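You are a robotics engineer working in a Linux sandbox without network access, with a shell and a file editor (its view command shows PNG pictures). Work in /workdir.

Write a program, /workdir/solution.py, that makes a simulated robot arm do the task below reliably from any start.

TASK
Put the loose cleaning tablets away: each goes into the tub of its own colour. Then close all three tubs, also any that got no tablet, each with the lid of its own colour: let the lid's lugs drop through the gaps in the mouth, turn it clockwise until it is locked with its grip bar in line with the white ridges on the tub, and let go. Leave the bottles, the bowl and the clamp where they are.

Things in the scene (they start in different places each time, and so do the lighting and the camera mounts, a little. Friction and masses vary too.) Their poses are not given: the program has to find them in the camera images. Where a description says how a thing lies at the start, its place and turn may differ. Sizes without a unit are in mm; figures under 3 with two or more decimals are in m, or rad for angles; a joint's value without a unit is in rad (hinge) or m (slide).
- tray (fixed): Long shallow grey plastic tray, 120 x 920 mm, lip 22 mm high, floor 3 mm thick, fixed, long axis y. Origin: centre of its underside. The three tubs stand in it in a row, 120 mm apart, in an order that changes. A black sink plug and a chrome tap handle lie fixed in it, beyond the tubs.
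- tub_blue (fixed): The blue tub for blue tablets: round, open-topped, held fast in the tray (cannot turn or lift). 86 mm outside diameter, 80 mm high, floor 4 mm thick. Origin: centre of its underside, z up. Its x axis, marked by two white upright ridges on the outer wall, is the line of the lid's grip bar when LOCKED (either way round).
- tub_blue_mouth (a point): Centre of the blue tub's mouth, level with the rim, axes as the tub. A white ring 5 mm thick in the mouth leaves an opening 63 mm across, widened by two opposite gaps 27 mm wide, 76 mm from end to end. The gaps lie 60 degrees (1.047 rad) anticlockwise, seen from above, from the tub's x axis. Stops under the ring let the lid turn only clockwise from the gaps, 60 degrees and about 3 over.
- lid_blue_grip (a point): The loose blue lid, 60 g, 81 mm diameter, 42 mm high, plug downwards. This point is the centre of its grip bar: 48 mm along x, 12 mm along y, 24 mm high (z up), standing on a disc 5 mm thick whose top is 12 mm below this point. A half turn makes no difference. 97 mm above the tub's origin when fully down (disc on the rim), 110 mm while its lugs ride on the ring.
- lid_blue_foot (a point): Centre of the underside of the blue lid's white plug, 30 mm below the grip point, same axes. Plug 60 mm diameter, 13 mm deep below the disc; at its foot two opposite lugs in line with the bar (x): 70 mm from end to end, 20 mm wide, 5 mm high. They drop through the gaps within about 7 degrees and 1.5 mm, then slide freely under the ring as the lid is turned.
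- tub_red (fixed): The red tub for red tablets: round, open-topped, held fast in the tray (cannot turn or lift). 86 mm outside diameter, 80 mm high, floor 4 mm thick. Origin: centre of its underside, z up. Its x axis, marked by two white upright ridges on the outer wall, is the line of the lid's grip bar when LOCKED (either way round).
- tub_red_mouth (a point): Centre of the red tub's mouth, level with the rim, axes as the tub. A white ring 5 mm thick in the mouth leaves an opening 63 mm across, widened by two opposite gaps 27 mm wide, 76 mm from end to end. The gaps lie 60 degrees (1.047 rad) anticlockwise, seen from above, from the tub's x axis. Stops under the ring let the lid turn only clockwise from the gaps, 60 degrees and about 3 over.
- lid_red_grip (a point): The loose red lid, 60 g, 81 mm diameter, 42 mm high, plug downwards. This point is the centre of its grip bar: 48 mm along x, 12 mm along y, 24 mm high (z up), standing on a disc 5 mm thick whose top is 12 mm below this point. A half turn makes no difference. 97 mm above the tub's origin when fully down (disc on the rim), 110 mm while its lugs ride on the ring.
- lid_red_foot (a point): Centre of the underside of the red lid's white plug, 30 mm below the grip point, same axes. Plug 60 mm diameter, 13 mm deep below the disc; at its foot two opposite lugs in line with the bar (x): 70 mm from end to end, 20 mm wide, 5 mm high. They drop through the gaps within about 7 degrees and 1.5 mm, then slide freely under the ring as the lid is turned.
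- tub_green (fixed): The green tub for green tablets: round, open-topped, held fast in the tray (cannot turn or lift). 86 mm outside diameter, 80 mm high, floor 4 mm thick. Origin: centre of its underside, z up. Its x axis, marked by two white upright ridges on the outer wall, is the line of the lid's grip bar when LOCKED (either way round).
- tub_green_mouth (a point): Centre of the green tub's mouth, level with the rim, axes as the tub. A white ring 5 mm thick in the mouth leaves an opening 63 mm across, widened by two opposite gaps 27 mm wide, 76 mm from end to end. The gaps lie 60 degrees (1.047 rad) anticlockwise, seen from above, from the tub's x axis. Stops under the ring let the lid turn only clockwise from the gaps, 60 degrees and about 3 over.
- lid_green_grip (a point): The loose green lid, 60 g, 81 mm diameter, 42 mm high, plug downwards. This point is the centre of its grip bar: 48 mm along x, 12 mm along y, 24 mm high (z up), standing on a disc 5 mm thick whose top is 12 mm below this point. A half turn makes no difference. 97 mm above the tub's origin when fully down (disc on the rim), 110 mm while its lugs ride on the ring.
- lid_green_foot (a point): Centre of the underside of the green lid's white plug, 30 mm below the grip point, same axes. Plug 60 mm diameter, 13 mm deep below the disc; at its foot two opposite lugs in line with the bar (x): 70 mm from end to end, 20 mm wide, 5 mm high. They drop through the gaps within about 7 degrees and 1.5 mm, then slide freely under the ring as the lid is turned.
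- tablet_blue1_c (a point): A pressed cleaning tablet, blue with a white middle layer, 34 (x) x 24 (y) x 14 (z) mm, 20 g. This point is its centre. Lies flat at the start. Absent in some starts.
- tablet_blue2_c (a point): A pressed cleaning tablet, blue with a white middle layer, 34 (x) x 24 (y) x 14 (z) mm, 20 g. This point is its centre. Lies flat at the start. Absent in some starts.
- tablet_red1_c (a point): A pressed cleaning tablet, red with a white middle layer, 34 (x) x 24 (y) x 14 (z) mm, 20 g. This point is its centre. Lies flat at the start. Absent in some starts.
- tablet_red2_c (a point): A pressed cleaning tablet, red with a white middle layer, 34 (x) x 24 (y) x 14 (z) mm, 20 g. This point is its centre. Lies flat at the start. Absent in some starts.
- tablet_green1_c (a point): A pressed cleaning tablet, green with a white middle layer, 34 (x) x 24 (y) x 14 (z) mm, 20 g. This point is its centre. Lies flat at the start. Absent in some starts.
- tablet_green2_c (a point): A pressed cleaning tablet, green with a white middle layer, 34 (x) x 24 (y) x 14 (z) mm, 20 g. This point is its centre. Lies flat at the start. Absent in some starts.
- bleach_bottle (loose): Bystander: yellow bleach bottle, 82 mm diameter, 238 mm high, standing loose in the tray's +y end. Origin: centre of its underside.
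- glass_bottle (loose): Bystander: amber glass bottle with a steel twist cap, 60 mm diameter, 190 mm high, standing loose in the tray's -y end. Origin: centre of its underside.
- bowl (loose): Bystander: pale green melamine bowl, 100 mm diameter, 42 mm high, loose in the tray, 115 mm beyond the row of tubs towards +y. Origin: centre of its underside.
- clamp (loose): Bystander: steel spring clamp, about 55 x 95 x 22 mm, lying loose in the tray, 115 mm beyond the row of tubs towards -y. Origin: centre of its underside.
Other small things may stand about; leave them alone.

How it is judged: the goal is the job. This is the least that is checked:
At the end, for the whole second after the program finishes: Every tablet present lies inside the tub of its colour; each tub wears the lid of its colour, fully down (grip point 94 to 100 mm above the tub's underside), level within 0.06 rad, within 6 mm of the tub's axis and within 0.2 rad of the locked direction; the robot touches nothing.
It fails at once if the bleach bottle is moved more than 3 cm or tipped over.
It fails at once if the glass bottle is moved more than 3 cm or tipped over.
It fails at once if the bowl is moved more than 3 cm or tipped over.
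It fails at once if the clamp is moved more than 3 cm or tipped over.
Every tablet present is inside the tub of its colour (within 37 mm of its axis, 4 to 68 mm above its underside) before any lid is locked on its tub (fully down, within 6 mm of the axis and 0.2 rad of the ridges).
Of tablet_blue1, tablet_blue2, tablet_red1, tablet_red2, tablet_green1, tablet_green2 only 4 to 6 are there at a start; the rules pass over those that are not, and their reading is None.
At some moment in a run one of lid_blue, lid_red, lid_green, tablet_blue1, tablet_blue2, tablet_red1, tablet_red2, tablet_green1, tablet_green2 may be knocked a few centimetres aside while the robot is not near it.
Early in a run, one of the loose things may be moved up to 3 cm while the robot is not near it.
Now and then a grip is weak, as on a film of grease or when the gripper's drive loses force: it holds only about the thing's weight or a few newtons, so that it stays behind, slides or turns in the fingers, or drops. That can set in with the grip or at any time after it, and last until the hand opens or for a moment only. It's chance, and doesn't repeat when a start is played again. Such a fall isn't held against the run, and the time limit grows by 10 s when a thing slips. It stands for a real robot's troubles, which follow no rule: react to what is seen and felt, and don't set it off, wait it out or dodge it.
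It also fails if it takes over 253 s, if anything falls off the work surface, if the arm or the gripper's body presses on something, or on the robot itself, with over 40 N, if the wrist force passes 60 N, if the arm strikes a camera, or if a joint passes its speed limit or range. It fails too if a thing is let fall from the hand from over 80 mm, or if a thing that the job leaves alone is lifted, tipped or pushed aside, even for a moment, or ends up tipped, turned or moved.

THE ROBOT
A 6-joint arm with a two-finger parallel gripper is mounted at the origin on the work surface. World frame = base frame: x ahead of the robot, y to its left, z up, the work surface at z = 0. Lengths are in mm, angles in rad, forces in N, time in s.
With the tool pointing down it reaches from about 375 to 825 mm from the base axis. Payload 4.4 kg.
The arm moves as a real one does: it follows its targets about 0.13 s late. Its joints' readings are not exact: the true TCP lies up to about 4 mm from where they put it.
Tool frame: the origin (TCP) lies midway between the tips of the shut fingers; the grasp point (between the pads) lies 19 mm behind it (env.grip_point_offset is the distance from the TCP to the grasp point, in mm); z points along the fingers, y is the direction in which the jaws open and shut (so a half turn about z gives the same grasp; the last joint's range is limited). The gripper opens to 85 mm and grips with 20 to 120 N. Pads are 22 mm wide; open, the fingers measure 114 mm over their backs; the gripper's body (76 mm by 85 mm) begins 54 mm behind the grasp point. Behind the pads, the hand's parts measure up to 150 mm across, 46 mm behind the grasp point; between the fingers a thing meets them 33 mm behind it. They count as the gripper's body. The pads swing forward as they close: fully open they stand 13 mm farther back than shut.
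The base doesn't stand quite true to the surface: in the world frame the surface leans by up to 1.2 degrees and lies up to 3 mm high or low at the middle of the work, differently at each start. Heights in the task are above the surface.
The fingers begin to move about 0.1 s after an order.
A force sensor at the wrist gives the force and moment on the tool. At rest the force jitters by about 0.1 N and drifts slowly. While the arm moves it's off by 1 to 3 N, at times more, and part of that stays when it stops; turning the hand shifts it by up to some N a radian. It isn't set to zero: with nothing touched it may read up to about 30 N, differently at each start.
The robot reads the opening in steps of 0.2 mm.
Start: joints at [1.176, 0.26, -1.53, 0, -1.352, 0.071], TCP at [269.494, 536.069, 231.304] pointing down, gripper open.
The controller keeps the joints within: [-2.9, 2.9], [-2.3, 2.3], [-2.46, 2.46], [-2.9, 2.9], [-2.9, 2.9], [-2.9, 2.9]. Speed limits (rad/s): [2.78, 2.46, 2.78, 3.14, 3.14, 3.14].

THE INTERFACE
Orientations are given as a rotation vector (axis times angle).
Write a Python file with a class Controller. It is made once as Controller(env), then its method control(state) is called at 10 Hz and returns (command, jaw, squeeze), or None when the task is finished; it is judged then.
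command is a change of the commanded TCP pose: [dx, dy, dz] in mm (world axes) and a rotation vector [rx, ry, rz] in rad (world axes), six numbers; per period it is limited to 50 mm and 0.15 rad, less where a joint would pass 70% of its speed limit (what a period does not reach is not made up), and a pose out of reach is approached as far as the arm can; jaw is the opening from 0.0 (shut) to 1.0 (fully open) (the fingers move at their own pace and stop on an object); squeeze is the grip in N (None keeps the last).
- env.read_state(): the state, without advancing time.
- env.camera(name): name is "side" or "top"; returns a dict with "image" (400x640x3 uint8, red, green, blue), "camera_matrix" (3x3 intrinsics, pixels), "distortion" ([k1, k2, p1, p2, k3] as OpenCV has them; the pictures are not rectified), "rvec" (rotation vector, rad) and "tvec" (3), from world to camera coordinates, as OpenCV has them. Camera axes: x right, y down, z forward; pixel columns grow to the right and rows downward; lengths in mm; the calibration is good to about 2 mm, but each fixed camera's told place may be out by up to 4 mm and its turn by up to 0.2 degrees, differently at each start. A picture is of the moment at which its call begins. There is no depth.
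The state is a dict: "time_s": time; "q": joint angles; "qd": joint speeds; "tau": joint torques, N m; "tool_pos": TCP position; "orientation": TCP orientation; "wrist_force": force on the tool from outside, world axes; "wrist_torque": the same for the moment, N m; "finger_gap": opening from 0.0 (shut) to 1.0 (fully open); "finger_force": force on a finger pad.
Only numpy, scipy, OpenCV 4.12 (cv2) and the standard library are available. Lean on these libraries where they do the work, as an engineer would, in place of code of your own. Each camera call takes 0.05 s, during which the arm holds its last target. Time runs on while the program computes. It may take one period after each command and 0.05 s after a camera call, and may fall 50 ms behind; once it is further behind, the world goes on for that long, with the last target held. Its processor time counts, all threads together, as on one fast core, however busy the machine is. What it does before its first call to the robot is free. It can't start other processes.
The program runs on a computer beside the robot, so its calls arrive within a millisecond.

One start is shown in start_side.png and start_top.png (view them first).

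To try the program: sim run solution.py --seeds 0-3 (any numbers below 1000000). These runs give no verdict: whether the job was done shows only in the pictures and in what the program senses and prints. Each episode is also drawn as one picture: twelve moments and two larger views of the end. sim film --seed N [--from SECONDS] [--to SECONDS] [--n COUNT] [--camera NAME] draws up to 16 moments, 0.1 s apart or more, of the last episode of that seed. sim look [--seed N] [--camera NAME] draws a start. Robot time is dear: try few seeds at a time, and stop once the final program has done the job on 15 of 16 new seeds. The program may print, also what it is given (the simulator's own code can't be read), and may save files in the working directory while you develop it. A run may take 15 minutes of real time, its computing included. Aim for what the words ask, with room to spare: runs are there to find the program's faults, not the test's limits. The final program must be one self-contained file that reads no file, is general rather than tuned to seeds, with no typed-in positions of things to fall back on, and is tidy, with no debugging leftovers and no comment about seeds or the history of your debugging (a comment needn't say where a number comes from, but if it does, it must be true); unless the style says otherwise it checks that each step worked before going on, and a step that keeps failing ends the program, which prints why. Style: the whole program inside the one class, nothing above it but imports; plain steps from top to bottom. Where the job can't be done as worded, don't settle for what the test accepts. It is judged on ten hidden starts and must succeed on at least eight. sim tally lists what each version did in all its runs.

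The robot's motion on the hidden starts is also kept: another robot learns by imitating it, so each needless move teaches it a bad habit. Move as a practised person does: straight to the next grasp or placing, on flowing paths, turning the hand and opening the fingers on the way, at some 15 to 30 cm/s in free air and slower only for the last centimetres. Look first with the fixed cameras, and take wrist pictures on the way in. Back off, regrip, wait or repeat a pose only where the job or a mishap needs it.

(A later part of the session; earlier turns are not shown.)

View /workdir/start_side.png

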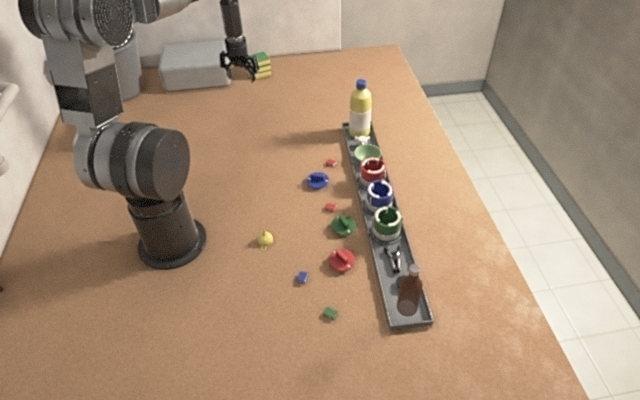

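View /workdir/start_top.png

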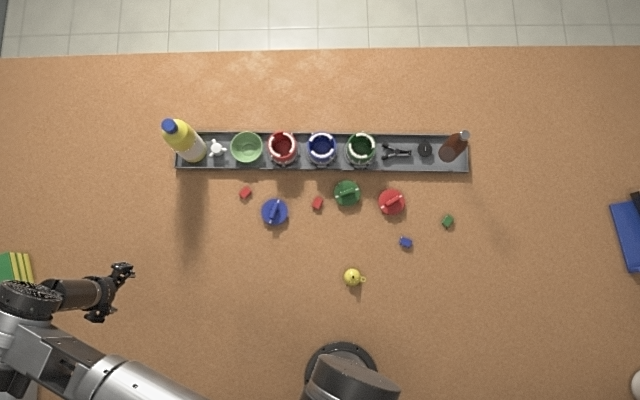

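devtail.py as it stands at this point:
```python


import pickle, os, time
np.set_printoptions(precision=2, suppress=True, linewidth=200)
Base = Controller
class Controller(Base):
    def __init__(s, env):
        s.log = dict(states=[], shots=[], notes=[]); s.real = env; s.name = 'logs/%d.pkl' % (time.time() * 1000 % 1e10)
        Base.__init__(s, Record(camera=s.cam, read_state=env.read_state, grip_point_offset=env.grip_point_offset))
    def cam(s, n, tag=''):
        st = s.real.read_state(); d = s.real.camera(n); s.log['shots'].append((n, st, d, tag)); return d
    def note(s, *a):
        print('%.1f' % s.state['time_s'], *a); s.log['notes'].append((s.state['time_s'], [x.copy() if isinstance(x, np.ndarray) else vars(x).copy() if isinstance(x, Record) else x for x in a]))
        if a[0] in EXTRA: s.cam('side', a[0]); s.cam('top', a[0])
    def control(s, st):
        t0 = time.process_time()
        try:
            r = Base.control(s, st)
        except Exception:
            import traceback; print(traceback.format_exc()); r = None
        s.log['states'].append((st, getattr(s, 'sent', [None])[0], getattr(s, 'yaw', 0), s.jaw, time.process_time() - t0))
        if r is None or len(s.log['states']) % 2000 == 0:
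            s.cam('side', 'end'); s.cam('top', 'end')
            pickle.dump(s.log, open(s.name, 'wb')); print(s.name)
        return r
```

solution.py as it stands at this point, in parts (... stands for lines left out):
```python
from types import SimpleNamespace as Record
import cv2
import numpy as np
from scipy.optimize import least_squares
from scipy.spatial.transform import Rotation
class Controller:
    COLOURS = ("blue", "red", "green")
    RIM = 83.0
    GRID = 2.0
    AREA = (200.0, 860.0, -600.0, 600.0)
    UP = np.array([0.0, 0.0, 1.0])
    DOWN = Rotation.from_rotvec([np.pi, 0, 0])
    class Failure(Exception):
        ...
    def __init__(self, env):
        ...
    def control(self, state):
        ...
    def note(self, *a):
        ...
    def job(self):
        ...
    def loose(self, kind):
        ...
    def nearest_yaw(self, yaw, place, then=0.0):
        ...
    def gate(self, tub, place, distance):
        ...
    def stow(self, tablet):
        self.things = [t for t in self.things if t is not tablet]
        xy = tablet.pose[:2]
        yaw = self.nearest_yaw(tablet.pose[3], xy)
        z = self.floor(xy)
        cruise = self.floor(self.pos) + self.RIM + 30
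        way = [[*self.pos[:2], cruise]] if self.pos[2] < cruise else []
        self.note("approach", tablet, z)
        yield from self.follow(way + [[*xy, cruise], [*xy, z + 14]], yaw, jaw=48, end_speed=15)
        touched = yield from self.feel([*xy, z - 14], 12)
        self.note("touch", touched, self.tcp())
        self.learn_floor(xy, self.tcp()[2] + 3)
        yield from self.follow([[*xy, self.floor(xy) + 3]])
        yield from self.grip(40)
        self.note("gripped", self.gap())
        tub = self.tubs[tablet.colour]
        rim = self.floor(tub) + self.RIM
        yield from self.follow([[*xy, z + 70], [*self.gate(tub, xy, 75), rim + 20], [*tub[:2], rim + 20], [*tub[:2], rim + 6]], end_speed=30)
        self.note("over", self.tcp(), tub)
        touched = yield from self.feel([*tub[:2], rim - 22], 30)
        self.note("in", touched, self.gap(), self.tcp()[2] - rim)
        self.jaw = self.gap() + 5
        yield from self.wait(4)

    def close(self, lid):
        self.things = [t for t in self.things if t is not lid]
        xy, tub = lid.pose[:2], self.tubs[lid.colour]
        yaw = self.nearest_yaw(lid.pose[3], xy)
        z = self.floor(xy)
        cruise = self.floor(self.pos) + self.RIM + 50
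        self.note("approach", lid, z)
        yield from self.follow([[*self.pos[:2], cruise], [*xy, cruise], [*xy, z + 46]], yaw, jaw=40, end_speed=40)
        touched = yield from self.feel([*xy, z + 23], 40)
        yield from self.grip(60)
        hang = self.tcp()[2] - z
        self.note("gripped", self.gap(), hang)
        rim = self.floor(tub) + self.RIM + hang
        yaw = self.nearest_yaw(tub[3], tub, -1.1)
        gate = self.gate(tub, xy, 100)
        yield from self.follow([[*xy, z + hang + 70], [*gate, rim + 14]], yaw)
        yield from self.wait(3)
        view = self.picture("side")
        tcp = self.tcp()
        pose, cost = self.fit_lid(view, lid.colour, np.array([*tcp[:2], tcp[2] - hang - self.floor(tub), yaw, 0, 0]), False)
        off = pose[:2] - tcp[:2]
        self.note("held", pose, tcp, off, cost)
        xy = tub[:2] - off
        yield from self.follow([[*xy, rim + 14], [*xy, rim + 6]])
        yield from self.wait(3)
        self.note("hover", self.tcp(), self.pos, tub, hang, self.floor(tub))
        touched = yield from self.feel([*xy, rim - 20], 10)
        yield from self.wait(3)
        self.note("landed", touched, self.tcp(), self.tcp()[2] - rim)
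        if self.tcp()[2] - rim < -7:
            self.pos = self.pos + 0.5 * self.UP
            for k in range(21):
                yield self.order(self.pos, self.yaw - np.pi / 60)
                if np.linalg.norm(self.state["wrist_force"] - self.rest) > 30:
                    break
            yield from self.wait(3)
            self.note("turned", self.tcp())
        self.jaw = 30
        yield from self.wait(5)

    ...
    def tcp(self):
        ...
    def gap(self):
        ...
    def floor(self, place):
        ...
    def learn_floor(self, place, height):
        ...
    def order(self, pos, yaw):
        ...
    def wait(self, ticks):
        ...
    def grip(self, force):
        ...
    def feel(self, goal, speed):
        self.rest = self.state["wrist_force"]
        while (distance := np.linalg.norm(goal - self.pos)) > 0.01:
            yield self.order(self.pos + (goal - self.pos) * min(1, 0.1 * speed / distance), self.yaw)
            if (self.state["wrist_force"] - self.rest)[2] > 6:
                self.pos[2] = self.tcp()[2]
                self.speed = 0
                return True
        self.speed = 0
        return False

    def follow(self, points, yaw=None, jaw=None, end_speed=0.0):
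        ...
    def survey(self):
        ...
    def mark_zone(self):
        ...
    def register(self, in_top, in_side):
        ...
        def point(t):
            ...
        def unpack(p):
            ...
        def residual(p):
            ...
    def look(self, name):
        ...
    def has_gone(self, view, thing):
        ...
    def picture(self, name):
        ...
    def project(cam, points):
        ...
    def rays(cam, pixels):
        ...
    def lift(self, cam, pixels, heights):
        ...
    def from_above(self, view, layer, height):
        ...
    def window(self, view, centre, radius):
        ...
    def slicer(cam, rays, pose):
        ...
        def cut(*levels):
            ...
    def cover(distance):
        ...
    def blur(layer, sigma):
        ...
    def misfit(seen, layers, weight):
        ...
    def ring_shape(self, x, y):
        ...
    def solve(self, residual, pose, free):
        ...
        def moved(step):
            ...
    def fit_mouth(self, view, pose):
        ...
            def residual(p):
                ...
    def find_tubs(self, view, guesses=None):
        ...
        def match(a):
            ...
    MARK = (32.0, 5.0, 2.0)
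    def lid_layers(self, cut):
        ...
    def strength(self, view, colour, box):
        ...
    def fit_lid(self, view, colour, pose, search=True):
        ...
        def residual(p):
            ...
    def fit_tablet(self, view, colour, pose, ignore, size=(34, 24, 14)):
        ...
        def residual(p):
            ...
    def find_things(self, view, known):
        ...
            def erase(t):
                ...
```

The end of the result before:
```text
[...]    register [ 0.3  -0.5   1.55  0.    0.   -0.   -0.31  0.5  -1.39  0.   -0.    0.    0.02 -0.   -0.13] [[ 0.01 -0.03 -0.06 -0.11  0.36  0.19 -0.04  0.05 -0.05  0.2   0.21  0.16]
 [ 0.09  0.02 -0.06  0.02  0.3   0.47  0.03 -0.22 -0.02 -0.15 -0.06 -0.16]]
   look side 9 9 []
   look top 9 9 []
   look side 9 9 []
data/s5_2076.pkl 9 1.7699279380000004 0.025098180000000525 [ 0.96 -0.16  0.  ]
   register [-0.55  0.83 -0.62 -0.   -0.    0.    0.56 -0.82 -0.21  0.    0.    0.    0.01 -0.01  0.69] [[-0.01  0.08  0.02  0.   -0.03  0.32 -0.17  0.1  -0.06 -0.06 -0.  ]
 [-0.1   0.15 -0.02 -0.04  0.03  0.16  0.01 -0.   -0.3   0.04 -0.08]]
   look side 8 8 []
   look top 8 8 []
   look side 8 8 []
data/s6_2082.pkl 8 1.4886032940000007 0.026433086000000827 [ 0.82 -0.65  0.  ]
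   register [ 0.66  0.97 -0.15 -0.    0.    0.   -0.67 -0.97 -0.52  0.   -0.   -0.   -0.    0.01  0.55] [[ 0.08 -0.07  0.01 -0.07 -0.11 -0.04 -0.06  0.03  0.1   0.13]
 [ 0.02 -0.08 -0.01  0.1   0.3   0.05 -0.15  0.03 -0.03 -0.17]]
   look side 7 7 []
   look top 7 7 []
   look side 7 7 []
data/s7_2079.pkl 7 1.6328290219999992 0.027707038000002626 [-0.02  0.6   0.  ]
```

```bash
cd /workdir; time sim run dev.py --seeds 0; ls pics logs
```

```text
seed 0: stopped at 5.31 s: the force at the wrist passed 60 N (5.31 s, 1.18 s of it while the program computed)
  peaks (forces smoothed over 0.04 s; joint_speed as a share of its limit): {'wrist_N': 60.03, 'joint_speed': 0.19}
  printed:
    0.1 register [-1.23  0.51 -1.17 -0.   -0.   -0.    1.23 -0.5   0.77  0.    0.    0.    0.01 -0.    0.33] [[ 0.03  0.03]
     [ 0.03 -0.06]
     [ 0.07  0.01]
     [-0.01  0.08]
     [ 0.03 -0.  ]
     [ 0.26  0.11]
     [-0.09  0.02]
     [ 0.   -0.05]
     [-0.13 -0.08]
     [ 0.04  0.1 ]
     [-0.06 -0.27]]
    0.1 approach namespace(kind='tablet', colour='green', pose=array([401.12, 169.5 ,   0.  ,   0.57,   0.  ,   0.  ]), cost=np.float64(0.4798925373158068), area=np.float64(808.0)) 0.0
    5.3 touch True [401.27 169.76  -2.71]
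seed 0 drawn, picture: /workdir/pics/film_9_0.png
1 run
logs:

pics:
film_9_0.png

real	0m23.191s
user	0m0.096s
sys	0m0.009s
```

```bash
cd /workdir; python3 - <<'E'
s=open('devtail.py').read()
s=s.replace("s.log = dict(states=[], shots=[], notes=[]); s.real = env; s.name = 'logs/%d.pkl' % (time.time() * 1000 % 1e10)","s.real = env; s.name = 'logs/%d_%d.pkl' % (time.time() % 1e6, os.getpid()); s.f = open(s.name, 'wb'); print(s.name)")
s=s.replace("    def cam(s","    def put(s, k, v):\n        pickle.dump((k, v), s.f); s.f.flush()\n    def cam(s")
s=s.replace("s.log['shots'].append(","s.put('shots', ").replace("s.log['notes'].append(","s.put('notes', ").replace("s.log['states'].append(","s.put('states', ")
s=s.replace(" or len(s.log['states']) % 2000 == 0","").replace("            pickle.dump(s.log, open(s.name, 'wb')); print(s.name)\n","")
s=s.replace("print('%.1f' % s.state['time_s'], *a);","print('%.1f' % s.state['time_s'], *(a[:2] if a[0]=='register' else a));")
s=s.replace("        if a[0] in EXTRA","        if a[0] == 'register': s.regd = True\n        if a[0] in EXTRA")
s=s.replace("        if r is None:","        if getattr(s, 'regd', 0): s.regd = False; s.put('cal', (s.lean, s.origin, {k: Record(**{**vars(c), 'maps': {}}) for k, c in s.cameras.items()}, s.tubs))\n        if r is None:")
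open('devtail.py','w').write(s)
E
cat > ld.py <<'E'
import pickle,glob,numpy as np,collections
np.set_printoptions(precision=2,suppress=True,linewidth=220)
def load(f=-1):
    if isinstance(f,int): f=sorted(glob.glob('logs/*.pkl'))[f]
    L=collections.defaultdict(list); h=open(f,'rb')
    while True:
        try:k,v=pickle.load(h)
        except Exception:break
        L[k].append(v)
    return L
def show(L,a,b):
    f0=None
    for st,sent,yaw,jaw,cpu in L['states']:
        if a<=st['time_s']<=b:
            if f0 is None:f0,m0=st['wrist_force'],st['wrist_torque']
            print('%.2f'%st['time_s'],st['tool_pos'],sent-st['tool_pos'],'F',st['wrist_force']-f0,'M',st['wrist_torque']-m0,'gap %.1f/%.0f ff %.0f yaw %.2f cpu %.0f'%(st['finger_gap']*85,jaw,st['finger_force'],yaw,cpu*1000))
E
sed -i 's/self.feel(\[\*xy, z - 14\], 12)/self.feel([*xy, z - 14], 4)/; s/\[\*xy, z + 14\]\], yaw, jaw=48, end_speed=15/[*xy, z + 6]], yaw, jaw=48, end_speed=4/; s/self.feel(\[\*xy, rim - 20\], 10)/self.feel([*xy, rim - 20], 4)/; s/rest)\[2\] > 6/rest)[2] > 4/' solution.py
(cat solution.py devtail.py; echo "EXTRA=('gripped','over','held','hover','landed','turned')") > dev.py; time sim run dev.py --seeds 0; python3 -c "
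from ld import *
show(load(),0,13)"
```

```text
seed 0: ran (88.32 s, 0.87 s of it while the program computed)
  peaks (forces smoothed over 0.04 s; joint_speed as a share of its limit): {'wrist_N': 38.52, 'joint_speed': 0.5}
  printed:
    logs/219483_4162.pkl
    0.1 register [-1.23  0.51 -1.17 -0.   -0.   -0.    1.23 -0.5   0.77  0.    0.    0.    0.01 -0.    0.33]
    0.1 approach namespace(kind='tablet', colour='green', pose=array([401.12, 169.5 ,   0.  ,   0.57,   0.  ,   0.  ]), cost=np.float64(0.4798925373158068), area=np.float64(808.0)) 0.0
    5.8 touch True [401.68 169.9   -2.24]
    6.5 gripped 22.67330210772834
    8.4 over [665.98 153.33  98.55] [669.82 149.21  83.     0.5    0.     0.  ]
    9.5 in False 23.519320843091332 -19.257854847819132
    9.9 look side 7 7 []
    9.9 approach namespace(kind='tablet', colour='blue', pose=array([506.09,  63.61,   0.  ,   2.5 ,   0.  ,   0.  ]), cost=np.float64(1.2463996165671678), area=np.float64(780.0)) 0.6954694873188569
    14.5 touch True [506.14  64.22  -2.19]
    15.2 gripped 22.67330210772834
    16.7 over [660.25  33.85  99.3 ] [662.82  29.39  83.     1.3    0.     0.  ]
    17.5 in True 22.67330210772834 -9.78868350287361
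    17.9 look side 6 6 []
    17.9 approach namespace(kind='tablet', colour='red', pose=array([492.51, -84.1 ,   0.  ,   0.2 ,   0.  ,   0.  ]), cost=np.float64(1.1208459369830552), area=np.float64(948.0)) 0.7669484835541258
    20.1 touch True [493.06 -85.2    8.38]
    20.8 gripped 20.642857142857142
    22.3 over [652.23 -90.13 105.26] [655.35 -90.95  83.     0.28   0.     0.  ]
    23.4 in False 20.135245901639344 -19.260194338710647
    23.8 look side 5 5 []
    23.8 approach namespace(kind='tablet', colour='green', pose=array([ 538.54, -218.67,    0.  ,   -0.2 ,    0.  ,    0.  ]), cost=np.float64(0.40171907489162967), area=np.float64(836.0)) 13.97151275717537
    30.6 touch False [ 538.78 -217.97    0.96]
    31.3 gripped 21.99648711943794
    33.8 over [669.71 149.77  98.58] [669.82 149.21  83.     0.5    0.     0.  ]
    34.9 in False 21.99648711943794 -19.137628407181502
    35.3 look side 4 4 []
    35.3 approach namespace(kind='tablet', colour='blue', pose=array([ 453.97, -414.82,    0.  ,    2.21,    0.  ,    0.  ]), cost=np.float64(0.8284172932494984), area=np.float64(764.0)) 11.429279563045746
    43.7 touch True [ 453.79 -414.46   -1.67]
    44.4 gripped 22.67330210772834
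    47.2 over [660.8   29.23 105.37] [662.82  29.39  83.     1.3    0.     0.  ]
    48.3 in False 22.67330210772834 -19.07501435330603
    48.7 look side 3 2 [namespace(kind='lid', colour='red', pose=array([ 329.19, -166.93,    0.  ,    1.74,    0.  ,    0.  ]), cost=np.float64(9.830157379638386))]
    48.7 approach namespace(kind='lid', colour='blue', pose=array([476.25, -14.82,   0.  ,   0.6 ,   0.  ,   0.  ]), cost=np.float64(8.117444184911179)) 3.5413047179275603
    52.0 gripped 10.490632318501172 22.30425475023052
    53.6 held [565.41   2.04  96.37   1.3    0.     0.  ] [559.37   5.19 125.57] [ 6.04 -3.15] 23.450165995834073
    55.0 hover [657.02  33.05 119.73] [656.78  32.54 118.2 ] [662.82  29.39  83.     1.3    0.     0.  ] 22.30425475023052 6.896477809448298
    60.2 landed True [657.13  33.39 100.22] -11.98060554704574
    61.6 turned [658.71  33.32 100.18]
    62.2 look side 2 2 []
    62.2 approach namespace(kind='lid', colour='green', pose=array([504.66, 157.61,   0.  ,  -0.01,   0.  ,   0.  ]), cost=np.float64(3.211722587250953)) 3.9408228604927484
    65.0 gripped 10.321428571428571 22.34580953748878
    66.5 held [573.44 155.52  95.94   0.5    0.     0.  ] [568.   155.04 125.23] [5.44 0.48] 29.331613621764873
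    67.9 hover [664.84 148.53 119.73] [664.38 148.72 118.29] [669.82 149.21  83.     0.5    0.     0.  ] 22.34580953748878 6.942852193392261
    70.9 landed True [664.61 149.17 108.91] -3.3778656002776444
    71.5 look side 1 1 []
    71.5 approach namespace(kind='lid', colour='red', pose=array([ 329.19, -166.93,    0.  ,    1.74,    0.  ,    0.  ]), cost=np.float64(9.830157379638386)) 0.9754739825995016
    75.3 gripped 10.65983606557377 22.395889696487384
    77.8 held [ 558.75 -111.4    98.53    0.28    0.      0.  ] [ 552.86 -114.31  127.77] [5.89 2.91] 29.187415090789855
    79.2 hover [649.52 -93.59 119.53] [649.45 -93.86 118.24] [655.35 -90.95  83.     0.28   0.     0.  ] 22.395889696487384 6.841680289106605
    83.2 landed True [649.75 -93.83 104.92] -7.319977910832435
    85.7 turned [649.74 -93.83 104.91]
    86.3 look side 0 0 []
seed 0 drawn, picture: /workdir/pics/film_10_0.png
1 run
0.00 [269.35 535.79 230.72] [ 0.97 -2.71 -0.85] F [0. 0. 0.] M [0. 0. 0.] gap 84.9/85 ff 0 yaw 1.10 cpu 1504
1.07 [269.34 535.79 230.77] [  3.78 -10.55  -3.35] F [-0.05  0.2  -0.45] M [-0.  0.  0.] gap 84.9/48 ff 0 yaw 1.10 cpu 0
1.17 [270.93 536.47 230.85] [  6.91 -24.41  -7.55] F [ 0.04  0.99 -0.01] M [ 0.06  0.01 -0.  ] gap 84.9/48 ff 0 yaw 1.10 cpu 0
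1.27 [273.3  528.79 228.25] [ 11.15 -35.18 -10.71] F [-0.54  0.81  0.12] M [0.02 0.03 0.  ] gap 72.9/48 ff 0 yaw 1.10 cpu 0
1.37 [277.22 515.17 224.14] [ 15.54 -44.76 -13.87] F [-0.43  1.86 -0.61] M [0.02 0.02 0.  ] gap 58.7/48 ff 0 yaw 1.09 cpu 0
1.47 [283.74 497.73 219.55] [ 17.63 -51.38 -16.8 ] F [-0.08  0.47 -0.15] M [ 0.01  0.02 -0.  ] gap 48.1/48 ff 0 yaw 1.07 cpu 0
1.57 [291.77 476.37 213.49] [ 18.22 -54.06 -18.27] F [-0.75  0.51  0.13] M [0.   0.02 0.  ] gap 48.1/48 ff 0 yaw 1.03 cpu 0
1.67 [300.24 452.32 206.46] [ 18.36 -54.06 -18.76] F [ 0.65 -0.56  0.16] M [-0.01  0.01 -0.  ] gap 48.1/48 ff 0 yaw 0.99 cpu 0
1.77 [308.84 427.97 199.37] [ 18.38 -53.77 -19.2 ] F [-0.37  1.76 -0.75] M [-0.02  0.01 -0.  ] gap 48.1/48 ff 0 yaw 0.94 cpu 0
1.87 [317.53 403.95 192.2 ] [ 18.3  -53.8  -19.55] F [ 0.71 -0.18  0.13] M [-0.01  0.01  0.  ] gap 48.1/48 ff 0 yaw 0.88 cpu 0
1.97 [326.19 379.95 184.72] [ 18.25 -53.85 -19.59] F [ 1.19 -0.84 -0.25] M [-0.03  0.01  0.  ] gap 48.1/48 ff 0 yaw 0.83 cpu 0
2.07 [334.79 355.87 177.06] [ 18.27 -53.82 -19.45] F [ 0.5  -0.59 -0.39] M [-0.03  0.02  0.  ] gap 48.1/48 ff 0 yaw 0.77 cpu 0
2.17 [343.37 331.77 169.43] [ 18.3  -53.77 -19.35] F [-0.29  0.04 -0.53] M [-0.04  0.02  0.01] gap 48.1/48 ff 0 yaw 0.72 cpu 0
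2.27 [351.96 307.71 161.88] [ 18.32 -53.76 -19.32] F [0.27 0.7  0.73] M [-0.04  0.03  0.01] gap 48.1/48 ff 0 yaw 0.67 cpu 0
2.37 [360.58 283.67 154.38] [ 18.32 -53.76 -19.34] F [-0.13  0.06 -0.41] M [-0.05  0.03  0.01] gap 48.1/48 ff 0 yaw 0.63 cpu 0
2.47 [369.19 259.61 146.87] [ 17.69 -51.99 -20.  ] F [0.47 0.3  0.09] M [-0.04  0.04  0.01] gap 48.1/48 ff 0 yaw 0.60 cpu 0
2.57 [377.76 235.76 139.32] [ 15.41 -45.6  -23.92] F [ 0.63 -0.57  0.56] M [-0.05  0.03  0.02] gap 48.1/48 ff 0 yaw 0.58 cpu 0
2.67 [386.07 213.52 131.36] [ 11.86 -36.49 -32.31] F [ 0.63 -0.61 -0.69] M [-0.09  0.05  0.01] gap 48.1/48 ff 0 yaw 0.57 cpu 0
2.77 [394.35 195.66 123.12] [  6.1  -25.42 -43.64] F [ 1.78  0.66 -0.58] M [-0.09  0.04  0.02] gap 48.1/48 ff 0 yaw 0.57 cpu 1
2.87 [401.17 182.48 110.77] [ -0.1  -13.64 -53.78] F [ 1.08 -1.38  0.86] M [-0.1   0.04  0.02] gap 48.1/48 ff 0 yaw 0.57 cpu 1
2.97 [404.9  174.3   92.68] [ -3.81  -5.21 -56.51] F [ 1.41 -0.42  1.11] M [-0.1   0.03  0.01] gap 48.1/48 ff 0 yaw 0.57 cpu 0
3.07 [405.69 170.94  70.53] [ -4.59  -1.67 -49.34] F [0.81 0.13 0.34] M [-0.09  0.03  0.02] gap 48.1/48 ff 0 yaw 0.57 cpu 0
3.17 [404.28 169.84  47.98] [ -3.17  -0.46 -35.88] F [ 0.24 -0.39 -1.07] M [-0.06  0.04  0.01] gap 48.1/48 ff 0 yaw 0.57 cpu 0
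3.27 [402.36 168.84  29.39] [ -1.24   0.58 -20.67] F [ 0.94 -0.42 -0.08] M [-0.06  0.05  0.02] gap 48.1/48 ff 0 yaw 0.57 cpu 0
3.37 [401.3  168.43  17.25] [-0.19  0.99 -8.93] F [ 0.49 -0.97 -0.72] M [-0.07  0.05  0.01] gap 48.1/48 ff 0 yaw 0.57 cpu 0
3.47 [401.21 168.53  11.49] [-0.1   0.9  -3.58] F [ 0.5  -0.15 -0.4 ] M [-0.05  0.05  0.02] gap 48.1/48 ff 0 yaw 0.57 cpu 0
3.57 [401.8  168.92  10.3 ] [-0.69  0.51 -2.78] F [ 0.58 -0.47  0.  ] M [-0.05  0.05  0.01] gap 48.1/48 ff 0 yaw 0.57 cpu 0
3.67 [402.42 169.3   10.3 ] [-1.3   0.14 -3.18] F [ 0.58 -0.24 -0.13] M [-0.05  0.04  0.01] gap 48.1/48 ff 0 yaw 0.57 cpu 0
3.77 [402.8  169.54  10.3 ] [-1.69 -0.11 -3.58] F [ 0.63 -0.26 -0.1 ] M [-0.06  0.05  0.02] gap 48.1/48 ff 0 yaw 0.57 cpu 0
3.87 [402.84 169.59   9.87] [-1.73 -0.14 -3.55] F [ 0.78 -0.23 -0.12] M [-0.06  0.04  0.02] gap 48.1/48 ff 0 yaw 0.57 cpu 0
3.97 [402.33 169.33   8.67] [-1.21  0.11 -2.75] F [ 0.53 -0.22 -0.11] M [-0.06  0.05  0.02] gap 48.1/48 ff 0 yaw 0.57 cpu 0
4.07 [401.69 169.01   7.31] [-0.58  0.44 -1.79] F [ 0.65 -0.2   0.39] M [-0.04  0.04  0.02] gap 48.1/48 ff 0 yaw 0.57 cpu 0
4.17 [401.28 168.93   6.33] [-0.16  0.52 -1.21] F [ 0.65 -0.45 -0.08] M [-0.06  0.03  0.02] gap 48.1/48 ff 0 yaw 0.57 cpu 0
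4.27 [401.11 169.31   5.88] [ 0.01  0.15 -1.16] F [ 0.86 -0.3   0.07] M [-0.05  0.03  0.02] gap 48.1/48 ff 0 yaw 0.57 cpu 0
4.37 [401.2  169.63   5.7 ] [-0.08 -0.16 -1.38] F [ 0.65 -0.13 -0.21] M [-0.05  0.03  0.02] gap 48.1/48 ff 0 yaw 0.57 cpu 0
4.47 [401.34 169.79   5.52] [-0.23 -0.32 -1.6 ] F [ 0.73 -0.11 -0.29] M [-0.05  0.03  0.02] gap 48.1/48 ff 0 yaw 0.57 cpu 0
4.57 [401.39 169.82   5.15] [-0.28 -0.34 -1.63] F [ 0.86 -0.21 -0.12] M [-0.06  0.03  0.02] gap 48.1/48 ff 0 yaw 0.57 cpu 0
4.67 [401.36 169.8    4.68] [-0.25 -0.32 -1.56] F [ 0.67 -0.48 -0.24] M [-0.06  0.04  0.02] gap 48.1/48 ff 0 yaw 0.57 cpu 0
4.77 [401.33 169.77   4.2 ] [-0.21 -0.29 -1.48] F [ 0.52 -0.46 -0.05] M [-0.05  0.03  0.01] gap 48.1/48 ff 0 yaw 0.57 cpu 0
4.87 [401.34 169.78   3.78] [-0.22 -0.29 -1.46] F [ 0.7  -0.35  0.06] M [-0.06  0.04  0.02] gap 48.1/48 ff 0 yaw 0.57 cpu 0
4.97 [401.39 169.8    3.42] [-0.27 -0.31 -1.5 ] F [ 0.73 -0.21  0.05] M [-0.06  0.04  0.02] gap 48.1/48 ff 0 yaw 0.57 cpu 0
5.07 [401.46 169.82   3.08] [-0.34 -0.33 -1.56] F [ 0.69 -0.37 -0.2 ] M [-0.05  0.03  0.02] gap 48.1/48 ff 0 yaw 0.57 cpu 0
5.17 [401.5  169.86   2.72] [-0.39 -0.35 -1.6 ] F [ 0.49 -0.61 -0.16] M [-0.05  0.04  0.02] gap 48.1/48 ff 0 yaw 0.57 cpu 0
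5.27 [401.54 169.87   2.33] [-0.42 -0.36 -1.61] F [ 0.77 -0.52  0.1 ] M [-0.06  0.04  0.02] gap 48.1/48 ff 0 yaw 0.57 cpu 0
5.37 [401.57 169.87   1.94] [-0.45 -0.36 -1.62] F [ 0.7  -0.26  0.1 ] M [-0.05  0.04  0.01] gap 48.1/48 ff 0 yaw 0.57 cpu 0
5.47 [401.59 169.88   1.54] [-0.47 -0.36 -1.62] F [ 0.59 -0.29  0.12] M [-0.05  0.04  0.01] gap 48.1/48 ff 0 yaw 0.57 cpu 0
5.57 [401.62 169.9    1.16] [-0.5  -0.37 -1.64] F [ 0.61 -0.43  0.15] M [-0.06  0.03  0.02] gap 48.1/48 ff 0 yaw 0.57 cpu 0
5.67 [401.66 169.91   0.78] [-0.54 -0.39 -1.66] F [ 0.8  -0.27  0.19] M [-0.05  0.04  0.02] gap 48.1/48 ff 0 yaw 0.57 cpu 0
5.77 [401.69 169.91   0.49] [-0.57 -0.42  1.37] F [-0.82 -0.69 15.1 ] M [-0.09  0.34  0.02] gap 48.1/48 ff 8 yaw 0.57 cpu 0
5.87 [401.69 169.92   0.41] [-0.57 -0.46  4.69] F [-1.15 -0.54 20.16] M [-0.06  0.38  0.02] gap 48.1/48 ff 10 yaw 0.57 cpu 0
5.97 [401.68 169.91   0.41] [-0.57 -0.47  6.07] F [-1.13 -0.6  19.83] M [-0.07  0.38  0.02] gap 48.1/48 ff 10 yaw 0.57 cpu 0
6.07 [401.64 169.9    0.99] [-0.52 -0.46  5.48] F [0.65 0.02 0.  ] M [-0.05  0.04  0.02] gap 48.1/0 ff 0 yaw 0.57 cpu 0
6.17 [400.72 169.44   2.65] [0.39 0.   3.82] F [ 0.35 -0.39  0.1 ] M [-0.05  0.04  0.01] gap 48.1/0 ff 0 yaw 0.57 cpu 0
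6.27 [401.06 169.64   4.76] [ 0.05 -0.19  1.71] F [ 0.37 -0.52 -0.21] M [-0.06  0.03  0.01] gap 34.9/0 ff 0 yaw 0.57 cpu 0
6.37 [401.51 169.89   6.31] [-0.4  -0.44  0.16] F [ 0.47 -0.08 -0.18] M [-0.03  0.05  0.01] gap 22.7/0 ff 41 yaw 0.57 cpu 0
6.47 [401.61 169.94   6.9 ] [-0.5  -0.54  2.56] F [ 0.62 -0.25 -0.1 ] M [-0.05  0.04  0.01] gap 22.7/0 ff 41 yaw 0.57 cpu 14
6.67 [400.91 169.58   6.96] [ 0.19 -0.28 11.13] F [ 1.09 -0.22 -0.4 ] M [-0.04  0.03  0.01] gap 23.4/0 ff 16 yaw 0.57 cpu 0
6.77 [399.43 168.82   8.42] [ 1.66  0.31 24.19] F [ 0.7  -0.35 -0.9 ] M [-0.05  0.03  0.02] gap 23.5/0 ff 14 yaw 0.57 cpu 0
6.87 [397.33 167.78  14.23] [ 5.37  1.03 35.51] F [ 0.88 -0.14 -0.04] M [-0.04  0.03  0.  ] gap 23.5/0 ff 14 yaw 0.57 cpu 0
6.97 [395.36 166.83  25.97] [16.69  1.1  37.87] F [ 0.42 -0.46 -0.68] M [-0.06  0.05  0.01] gap 23.5/0 ff 14 yaw 0.57 cpu 1
7.07 [396.4  167.46  42.59] [33.29 -0.99 32.01] F [-0.49 -0.49  0.16] M [-0.05  0.09  0.01] gap 23.5/0 ff 14 yaw 0.57 cpu 0
7.17 [405.59 169.39  60.91] [48.54 -4.85 20.91] F [-0.05  1.17  1.78] M [-0.03  0.1   0.01] gap 23.5/0 ff 14 yaw 0.57 cpu 0
7.27 [423.25 170.01  76.97] [56.95 -7.49  9.5 ] F [-0.64  0.68  0.05] M [-0.04  0.1   0.02] gap 23.5/0 ff 14 yaw 0.57 cpu 0
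7.37 [447.05 169.19  88.48] [59.24 -8.71  2.53] F [ 0.97 -0.    0.82] M [-0.06  0.07  0.02] gap 23.5/0 ff 14 yaw 0.57 cpu 0
7.47 [472.33 167.04  93.55] [60.05 -8.57  1.99] F [-0.05  0.79  0.2 ] M [-0.06  0.04  0.02] gap 23.5/0 ff 14 yaw 0.57 cpu 0
7.57 [496.92 164.29  95.23] [61.59 -7.85  4.59] F [ 0.96  0.19 -1.13] M [-0.06  0.05  0.02] gap 23.5/0 ff 14 yaw 0.57 cpu 0
7.67 [521.8  161.87  97.59] [62.97 -7.46  5.73] F [-0.43 -0.11 -1.27] M [-0.06  0.05  0.01] gap 23.5/0 ff 14 yaw 0.57 cpu 0
7.77 [547.74 160.01 101.83] [63.4  -7.61  3.87] F [-0.1   0.27 -0.04] M [-0.06  0.04  0.01] gap 23.5/0 ff 14 yaw 0.57 cpu 0
7.87 [574.41 158.41 106.67] [60.61 -7.83 -0.27] F [ 0.95 -0.04  0.73] M [-0.06  0.04  0.01] gap 23.5/0 ff 14 yaw 0.57 cpu 0
7.97 [601.07 156.84 110.38] [52.07 -7.61 -4.75] F [ 0.76 -0.01  0.41] M [-0.05  0.03  0.02] gap 23.5/0 ff 14 yaw 0.57 cpu 0
8.07 [625.84 155.3  111.55] [39.38 -6.96 -8.16] F [0.58 0.8  0.08] M [-0.05  0.01  0.02] gap 23.5/0 ff 14 yaw 0.57 cpu 0
8.17 [645.74 153.95 109.85] [ 24.    -5.89 -11.65] F [ 0.35 -0.34  0.3 ] M [-0.05 -0.01  0.01] gap 23.5/0 ff 14 yaw 0.57 cpu 0
8.27 [659.36 152.99 106.3 ] [ 10.38  -4.87 -13.89] F [ 1.71 -0.31 -0.14] M [-0.07 -0.01  0.02] gap 23.5/0 ff 14 yaw 0.57 cpu 0
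8.37 [665.89 152.14 101.3 ] [  3.85  -3.98 -11.88] F [ 1.11 -0.91 -0.11] M [-0.04 -0.02  0.02] gap 23.5/0 ff 14 yaw 0.57 cpu 24
8.57 [666.83 149.79  95.06] [ 2.91 -1.59 -8.65] F [ 1.02 -0.35 -0.54] M [-0.05  0.03  0.02] gap 23.5/0 ff 14 yaw 0.57 cpu 0
8.67 [669.02 149.71  94.73] [  0.73  -1.47 -11.32] F [ 0.67 -0.62 -0.2 ] M [-0.06  0.04  0.01] gap 23.5/0 ff 14 yaw 0.57 cpu 0
8.77 [670.3 149.6  92.2] [ -0.55  -1.33 -11.79] F [ 1.4  -0.24 -0.09] M [-0.06  0.04  0.01] gap 23.5/0 ff 14 yaw 0.57 cpu 0
8.87 [670.69 149.45  87.65] [ -0.94  -1.15 -10.24] F [ 0.39 -0.24 -0.59] M [-0.05  0.04  0.02] gap 23.5/0 ff 14 yaw 0.57 cpu 0
8.97 [670.91 149.36  82.98] [-1.15 -1.02 -8.57] F [ 0.32 -0.96  0.25] M [-0.06  0.05  0.01] gap 23.5/0 ff 14 yaw 0.57 cpu 0
9.07 [671.47 149.46  79.55] [-1.71 -1.08 -8.13] F [ 0.28 -0.6  -0.1 ] M [-0.06  0.04  0.02] gap 23.5/0 ff 14 yaw 0.57 cpu 0
9.17 [672.1  149.62  77.11] [-2.34 -1.21 -8.7 ] F [ 0.99 -0.31 -0.09] M [-0.04  0.03  0.01] gap 23.5/0 ff 14 yaw 0.57 cpu 0
9.27 [671.37 149.41  73.94] [-1.61 -0.96 -8.53] F [ 1.08 -0.33  0.  ] M [-0.05  0.04  0.02] gap 23.5/0 ff 14 yaw 0.57 cpu 0
9.37 [670.45 149.15  70.43] [-0.69 -0.69 -6.01] F [ 0.82 -0.18 -0.17] M [-0.05  0.04  0.01] gap 23.5/0 ff 14 yaw 0.57 cpu 0
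9.47 [669.97 149.    67.16] [-0.21 -0.54 -2.75] F [ 0.75 -0.58 -0.12] M [-0.05  0.04  0.01] gap 23.5/29 ff 14 yaw 0.57 cpu 0
9.57 [669.62 148.89  64.96] [ 0.14 -0.43 -0.55] F [ 0.87 -0.45 -0.29] M [-0.06  0.03  0.01] gap 23.5/29 ff 14 yaw 0.57 cpu 0
9.67 [669.53 148.89  64.34] [ 0.23 -0.43  0.07] F [-2.04  1.48  0.25] M [0.29 0.49 0.02] gap 28.4/29 ff 2 yaw 0.57 cpu 0
9.77 [669.54 148.9   64.35] [ 0.23 -0.44  0.06] F [-2.12  1.51  0.25] M [0.27 0.51 0.01] gap 28.4/29 ff 2 yaw 0.57 cpu 0
9.87 [669.55 148.89  64.36] [ 0.21 -0.46  2.89] F [-2.06  1.46  0.11] M [0.27 0.51 0.01] gap 28.4/29 ff 2 yaw 0.57 cpu 79
10.02 [669.54 148.9   64.36] [ 0.21 -0.57 11.09] F [-2.13  1.46  0.26] M [0.28 0.52 0.01] gap 28.4/29 ff 2 yaw 0.57 cpu 0
10.12 [669.55 148.9   64.39] [ 0.2  -0.73 24.58] F [-1.96  1.4  -0.46] M [0.27 0.53 0.01] gap 28.4/29 ff 2 yaw 0.57 cpu 0
10.22 [666.84 148.13  67.11] [-0.01 -1.62 33.88] F [ 0.04  0.05 -0.76] M [-0.06  0.03  0.02] gap 28.6/29 ff 0 yaw 0.56 cpu 0
10.32 [663.48 147.02  76.73] [-6.78 -5.91 32.9 ] F [ 0.34 -0.96 -0.9 ] M [-0.05  0.05  0.01] gap 28.6/48 ff 0 yaw 0.53 cpu 0
10.42 [664.54 146.46  93.5 ] [-24.92 -14.33  21.07] F [ 0.38  0.29 -0.13] M [-0.05  0.05  0.01] gap 28.6/48 ff 0 yaw 0.44 cpu 0
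10.52 [665.07 144.24 111.78] [-43.42 -21.53   4.21] F [ 2.47 -0.32  1.46] M [-0.02 -0.05  0.02] gap 41.8/48 ff 0 yaw 0.32 cpu 0
10.62 [650.95 136.49 120.45] [-44.54 -21.74  -4.48] F [ 2.41 -1.34  0.47] M [-0.04  0.01  0.02] gap 48.1/48 ff 0 yaw 0.20 cpu 0
10.72 [630.26 126.42 122.87] [-37.87 -19.    -7.  ] F [ 1.06 -1.34  1.82] M [-0.08  0.08  0.03] gap 48.1/48 ff 0 yaw 0.08 cpu 0
10.82 [613.   117.65 124.38] [-34.12 -17.3   -8.61] F [ 0.22 -2.46  0.  ] M [-0.09  0.09  0.03] gap 48.1/48 ff 0 yaw -0.04 cpu 0
10.92 [598.96 110.19 125.24] [-33.61 -16.91  -9.57] F [ 2.18 -1.66  0.  ] M [-0.09  0.09  0.04] gap 48.1/48 ff 0 yaw -0.16 cpu 0
11.02 [585.64 103.13 124.67] [-34.31 -17.17  -9.44] F [ 1.8  -1.57  0.67] M [-0.08  0.09  0.06] gap 48.1/48 ff 0 yaw -0.28 cpu 0
11.12 [571.9   95.98 123.4 ] [-35.59 -17.84 -11.21] F [ 0.61 -2.2  -0.29] M [-0.08  0.1   0.05] gap 48.1/48 ff 0 yaw -0.40 cpu 0
11.22 [557.94  88.68 122.13] [-35.84 -17.89 -17.68] F [ 0.29 -0.43 -1.22] M [-0.08  0.13  0.08] gap 48.1/48 ff 0 yaw -0.50 cpu 0
11.32 [543.99  81.21 119.83] [-31.93 -15.52 -28.08] F [ 0.45 -2.44  0.65] M [-0.08  0.12  0.06] gap 48.1/48 ff 0 yaw -0.58 cpu 0
11.42 [530.79  74.08 114.46] [-23.82 -10.86 -39.47] F [ 0.91 -3.25 -1.11] M [-0.09  0.17  0.08] gap 48.1/48 ff 0 yaw -0.63 cpu 0
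11.52 [520.52  68.57 104.79] [-14.47  -5.59 -50.95] F [ 0.51 -2.5  -0.47] M [-0.09  0.19  0.08] gap 48.1/48 ff 0 yaw -0.64 cpu 0
11.62 [515.22  65.53  91.11] [ -9.15  -2.31 -56.92] F [ 0.02 -2.87  0.57] M [-0.09  0.21  0.09] gap 48.1/48 ff 0 yaw -0.64 cpu 0
11.72 [514.7   64.82  74.3 ] [ -8.63  -1.43 -54.28] F [ 0.91 -3.06  0.97] M [-0.08  0.17  0.09] gap 48.1/48 ff 0 yaw -0.64 cpu 0
11.82 [514.21  64.62  53.98] [ -8.13  -1.13 -42.52] F [ 0.35 -2.71  0.49] M [-0.06  0.17  0.09] gap 48.1/48 ff 0 yaw -0.64 cpu 0
11.92 [512.29  64.14  34.81] [ -6.2   -0.61 -26.56] F [ 2.22 -2.26  0.45] M [-0.07  0.16  0.09] gap 48.1/48 ff 0 yaw -0.64 cpu 0
12.02 [509.65  63.54  20.05] [ -3.56  -0.01 -12.2 ] F [ 1.12 -2.66 -1.17] M [-0.07  0.16  0.09] gap 48.1/48 ff 0 yaw -0.64 cpu 0
12.12 [506.95  62.96  11.62] [-0.86  0.58 -4.17] F [ 1.2  -2.18 -0.36] M [-0.07  0.16  0.09] gap 48.1/48 ff 0 yaw -0.64 cpu 0
12.22 [506.64  62.88   9.58] [-0.55  0.67 -2.54] F [ 1.17 -2.02  0.21] M [-0.07  0.15  0.09] gap 48.1/48 ff 0 yaw -0.64 cpu 0
12.32 [507.31  63.01   9.52] [-1.23  0.53 -2.87] F [ 1.19 -1.76 -0.01] M [-0.06  0.16  0.1 ] gap 48.1/48 ff 0 yaw -0.64 cpu 0
12.42 [507.67  63.08   9.44] [-1.58  0.48 -3.19] F [ 0.89 -1.71  0.07] M [-0.06  0.16  0.09] gap 48.1/48 ff 0 yaw -0.64 cpu 0
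12.52 [507.73  63.09   9.25] [-1.65  0.47 -3.4 ] F [ 1.14 -1.74 -0.05] M [-0.06  0.16  0.09] gap 48.1/48 ff 0 yaw -0.64 cpu 0
12.62 [507.82  63.1    9.09] [-1.73  0.46 -3.64] F [ 1.18 -1.78  0.35] M [-0.05  0.15  0.09] gap 48.1/48 ff 0 yaw -0.64 cpu 0
12.72 [507.66  63.07   8.43] [-1.57  0.5  -3.39] F [ 1.04 -1.99  0.04] M [-0.06  0.15  0.09] gap 48.1/48 ff 0 yaw -0.64 cpu 0
12.82 [507.14  62.96   7.2 ] [-1.05  0.61 -2.55] F [ 1.11 -1.96 -0.11] M [-0.06  0.15  0.09] gap 48.1/48 ff 0 yaw -0.64 cpu 0
12.92 [506.56  62.84   5.94] [-0.47  0.73 -1.69] F [ 1.17 -2.13 -0.03] M [-0.07  0.15  0.09] gap 48.1/48 ff 0 yaw -0.64 cpu 0

real	3m39.739s
user	0m0.040s
sys	0m0.012s
```

View /workdir/pics/film_10_0.png

```bash
cd /workdir; cat > shots.py <<'E'
from ld import *
import cv2,sys
from solution import Controller as C
from types import SimpleNamespace
L=load(int(sys.argv[1]) if len(sys.argv[1])<4 else sys.argv[1]); lean,org,cams,tubs=L['cal'][0]
T=[]
for n,st,d,tag in L['shots']:
    if float(sys.argv[2])<=st['time_s']<=float(sys.argv[3]) and (len(sys.argv)<5 or n==sys.argv[4]):
        p=lean.inv().apply(st['tool_pos']-org); u,v=np.rint(C.project(cams[n],p)).astype(int)
        im=cv2.copyMakeBorder(d['image'][...,::-1],50,50,50,50,0)[v+10:v+80,u+15:u+85]
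        im=cv2.resize(im,(385,385),interpolation=cv2.INTER_CUBIC); cv2.putText(im,'%s %s %.1f'%(n,tag,st['time_s']),(3,15),0,.55,(0,255,255),1); T.append(im)
while len(T)%4:T.append(T[0]*0)
cv2.imwrite('a.png',np.vstack([np.hstack(T[i:i+4]) for i in range(0,len(T),4)]))
E
python3 shots.py -1 50 70; cp a.png b.png; python3 shots.py -1 5 49 side; python3 -c "
from ld import *
L=load()
for a,b in((16.5,17.9),(19.3,21.4),(47.8,49.4),(51,52.5),(55,62),(69.8,71.5),(82,86)): show(L,a,b);print()" | cut -c1-150
```

View /workdir/a.png

View /workdir/b.png

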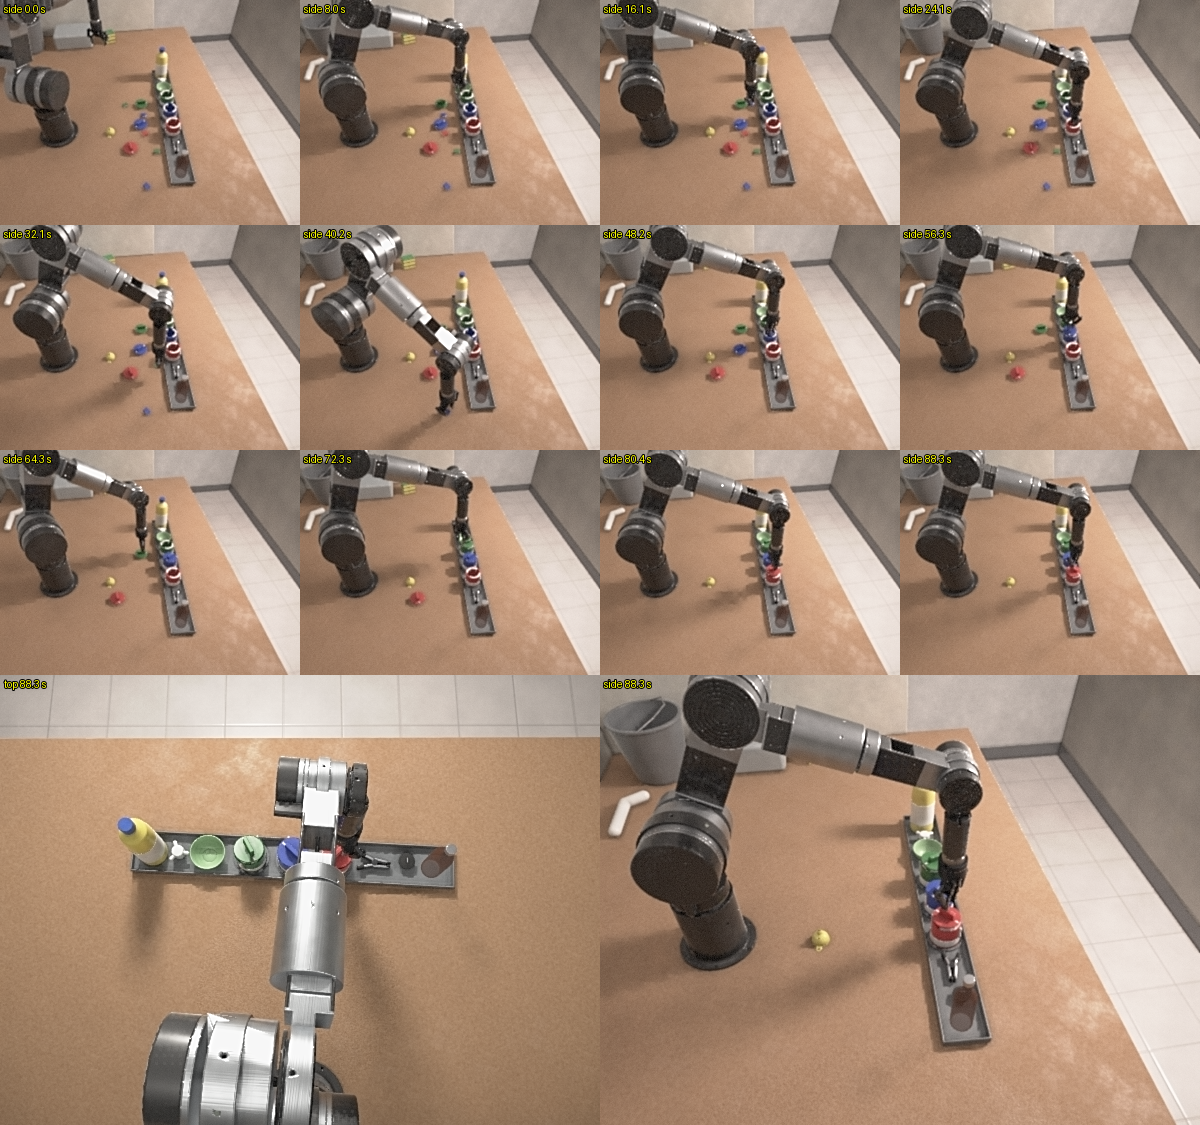

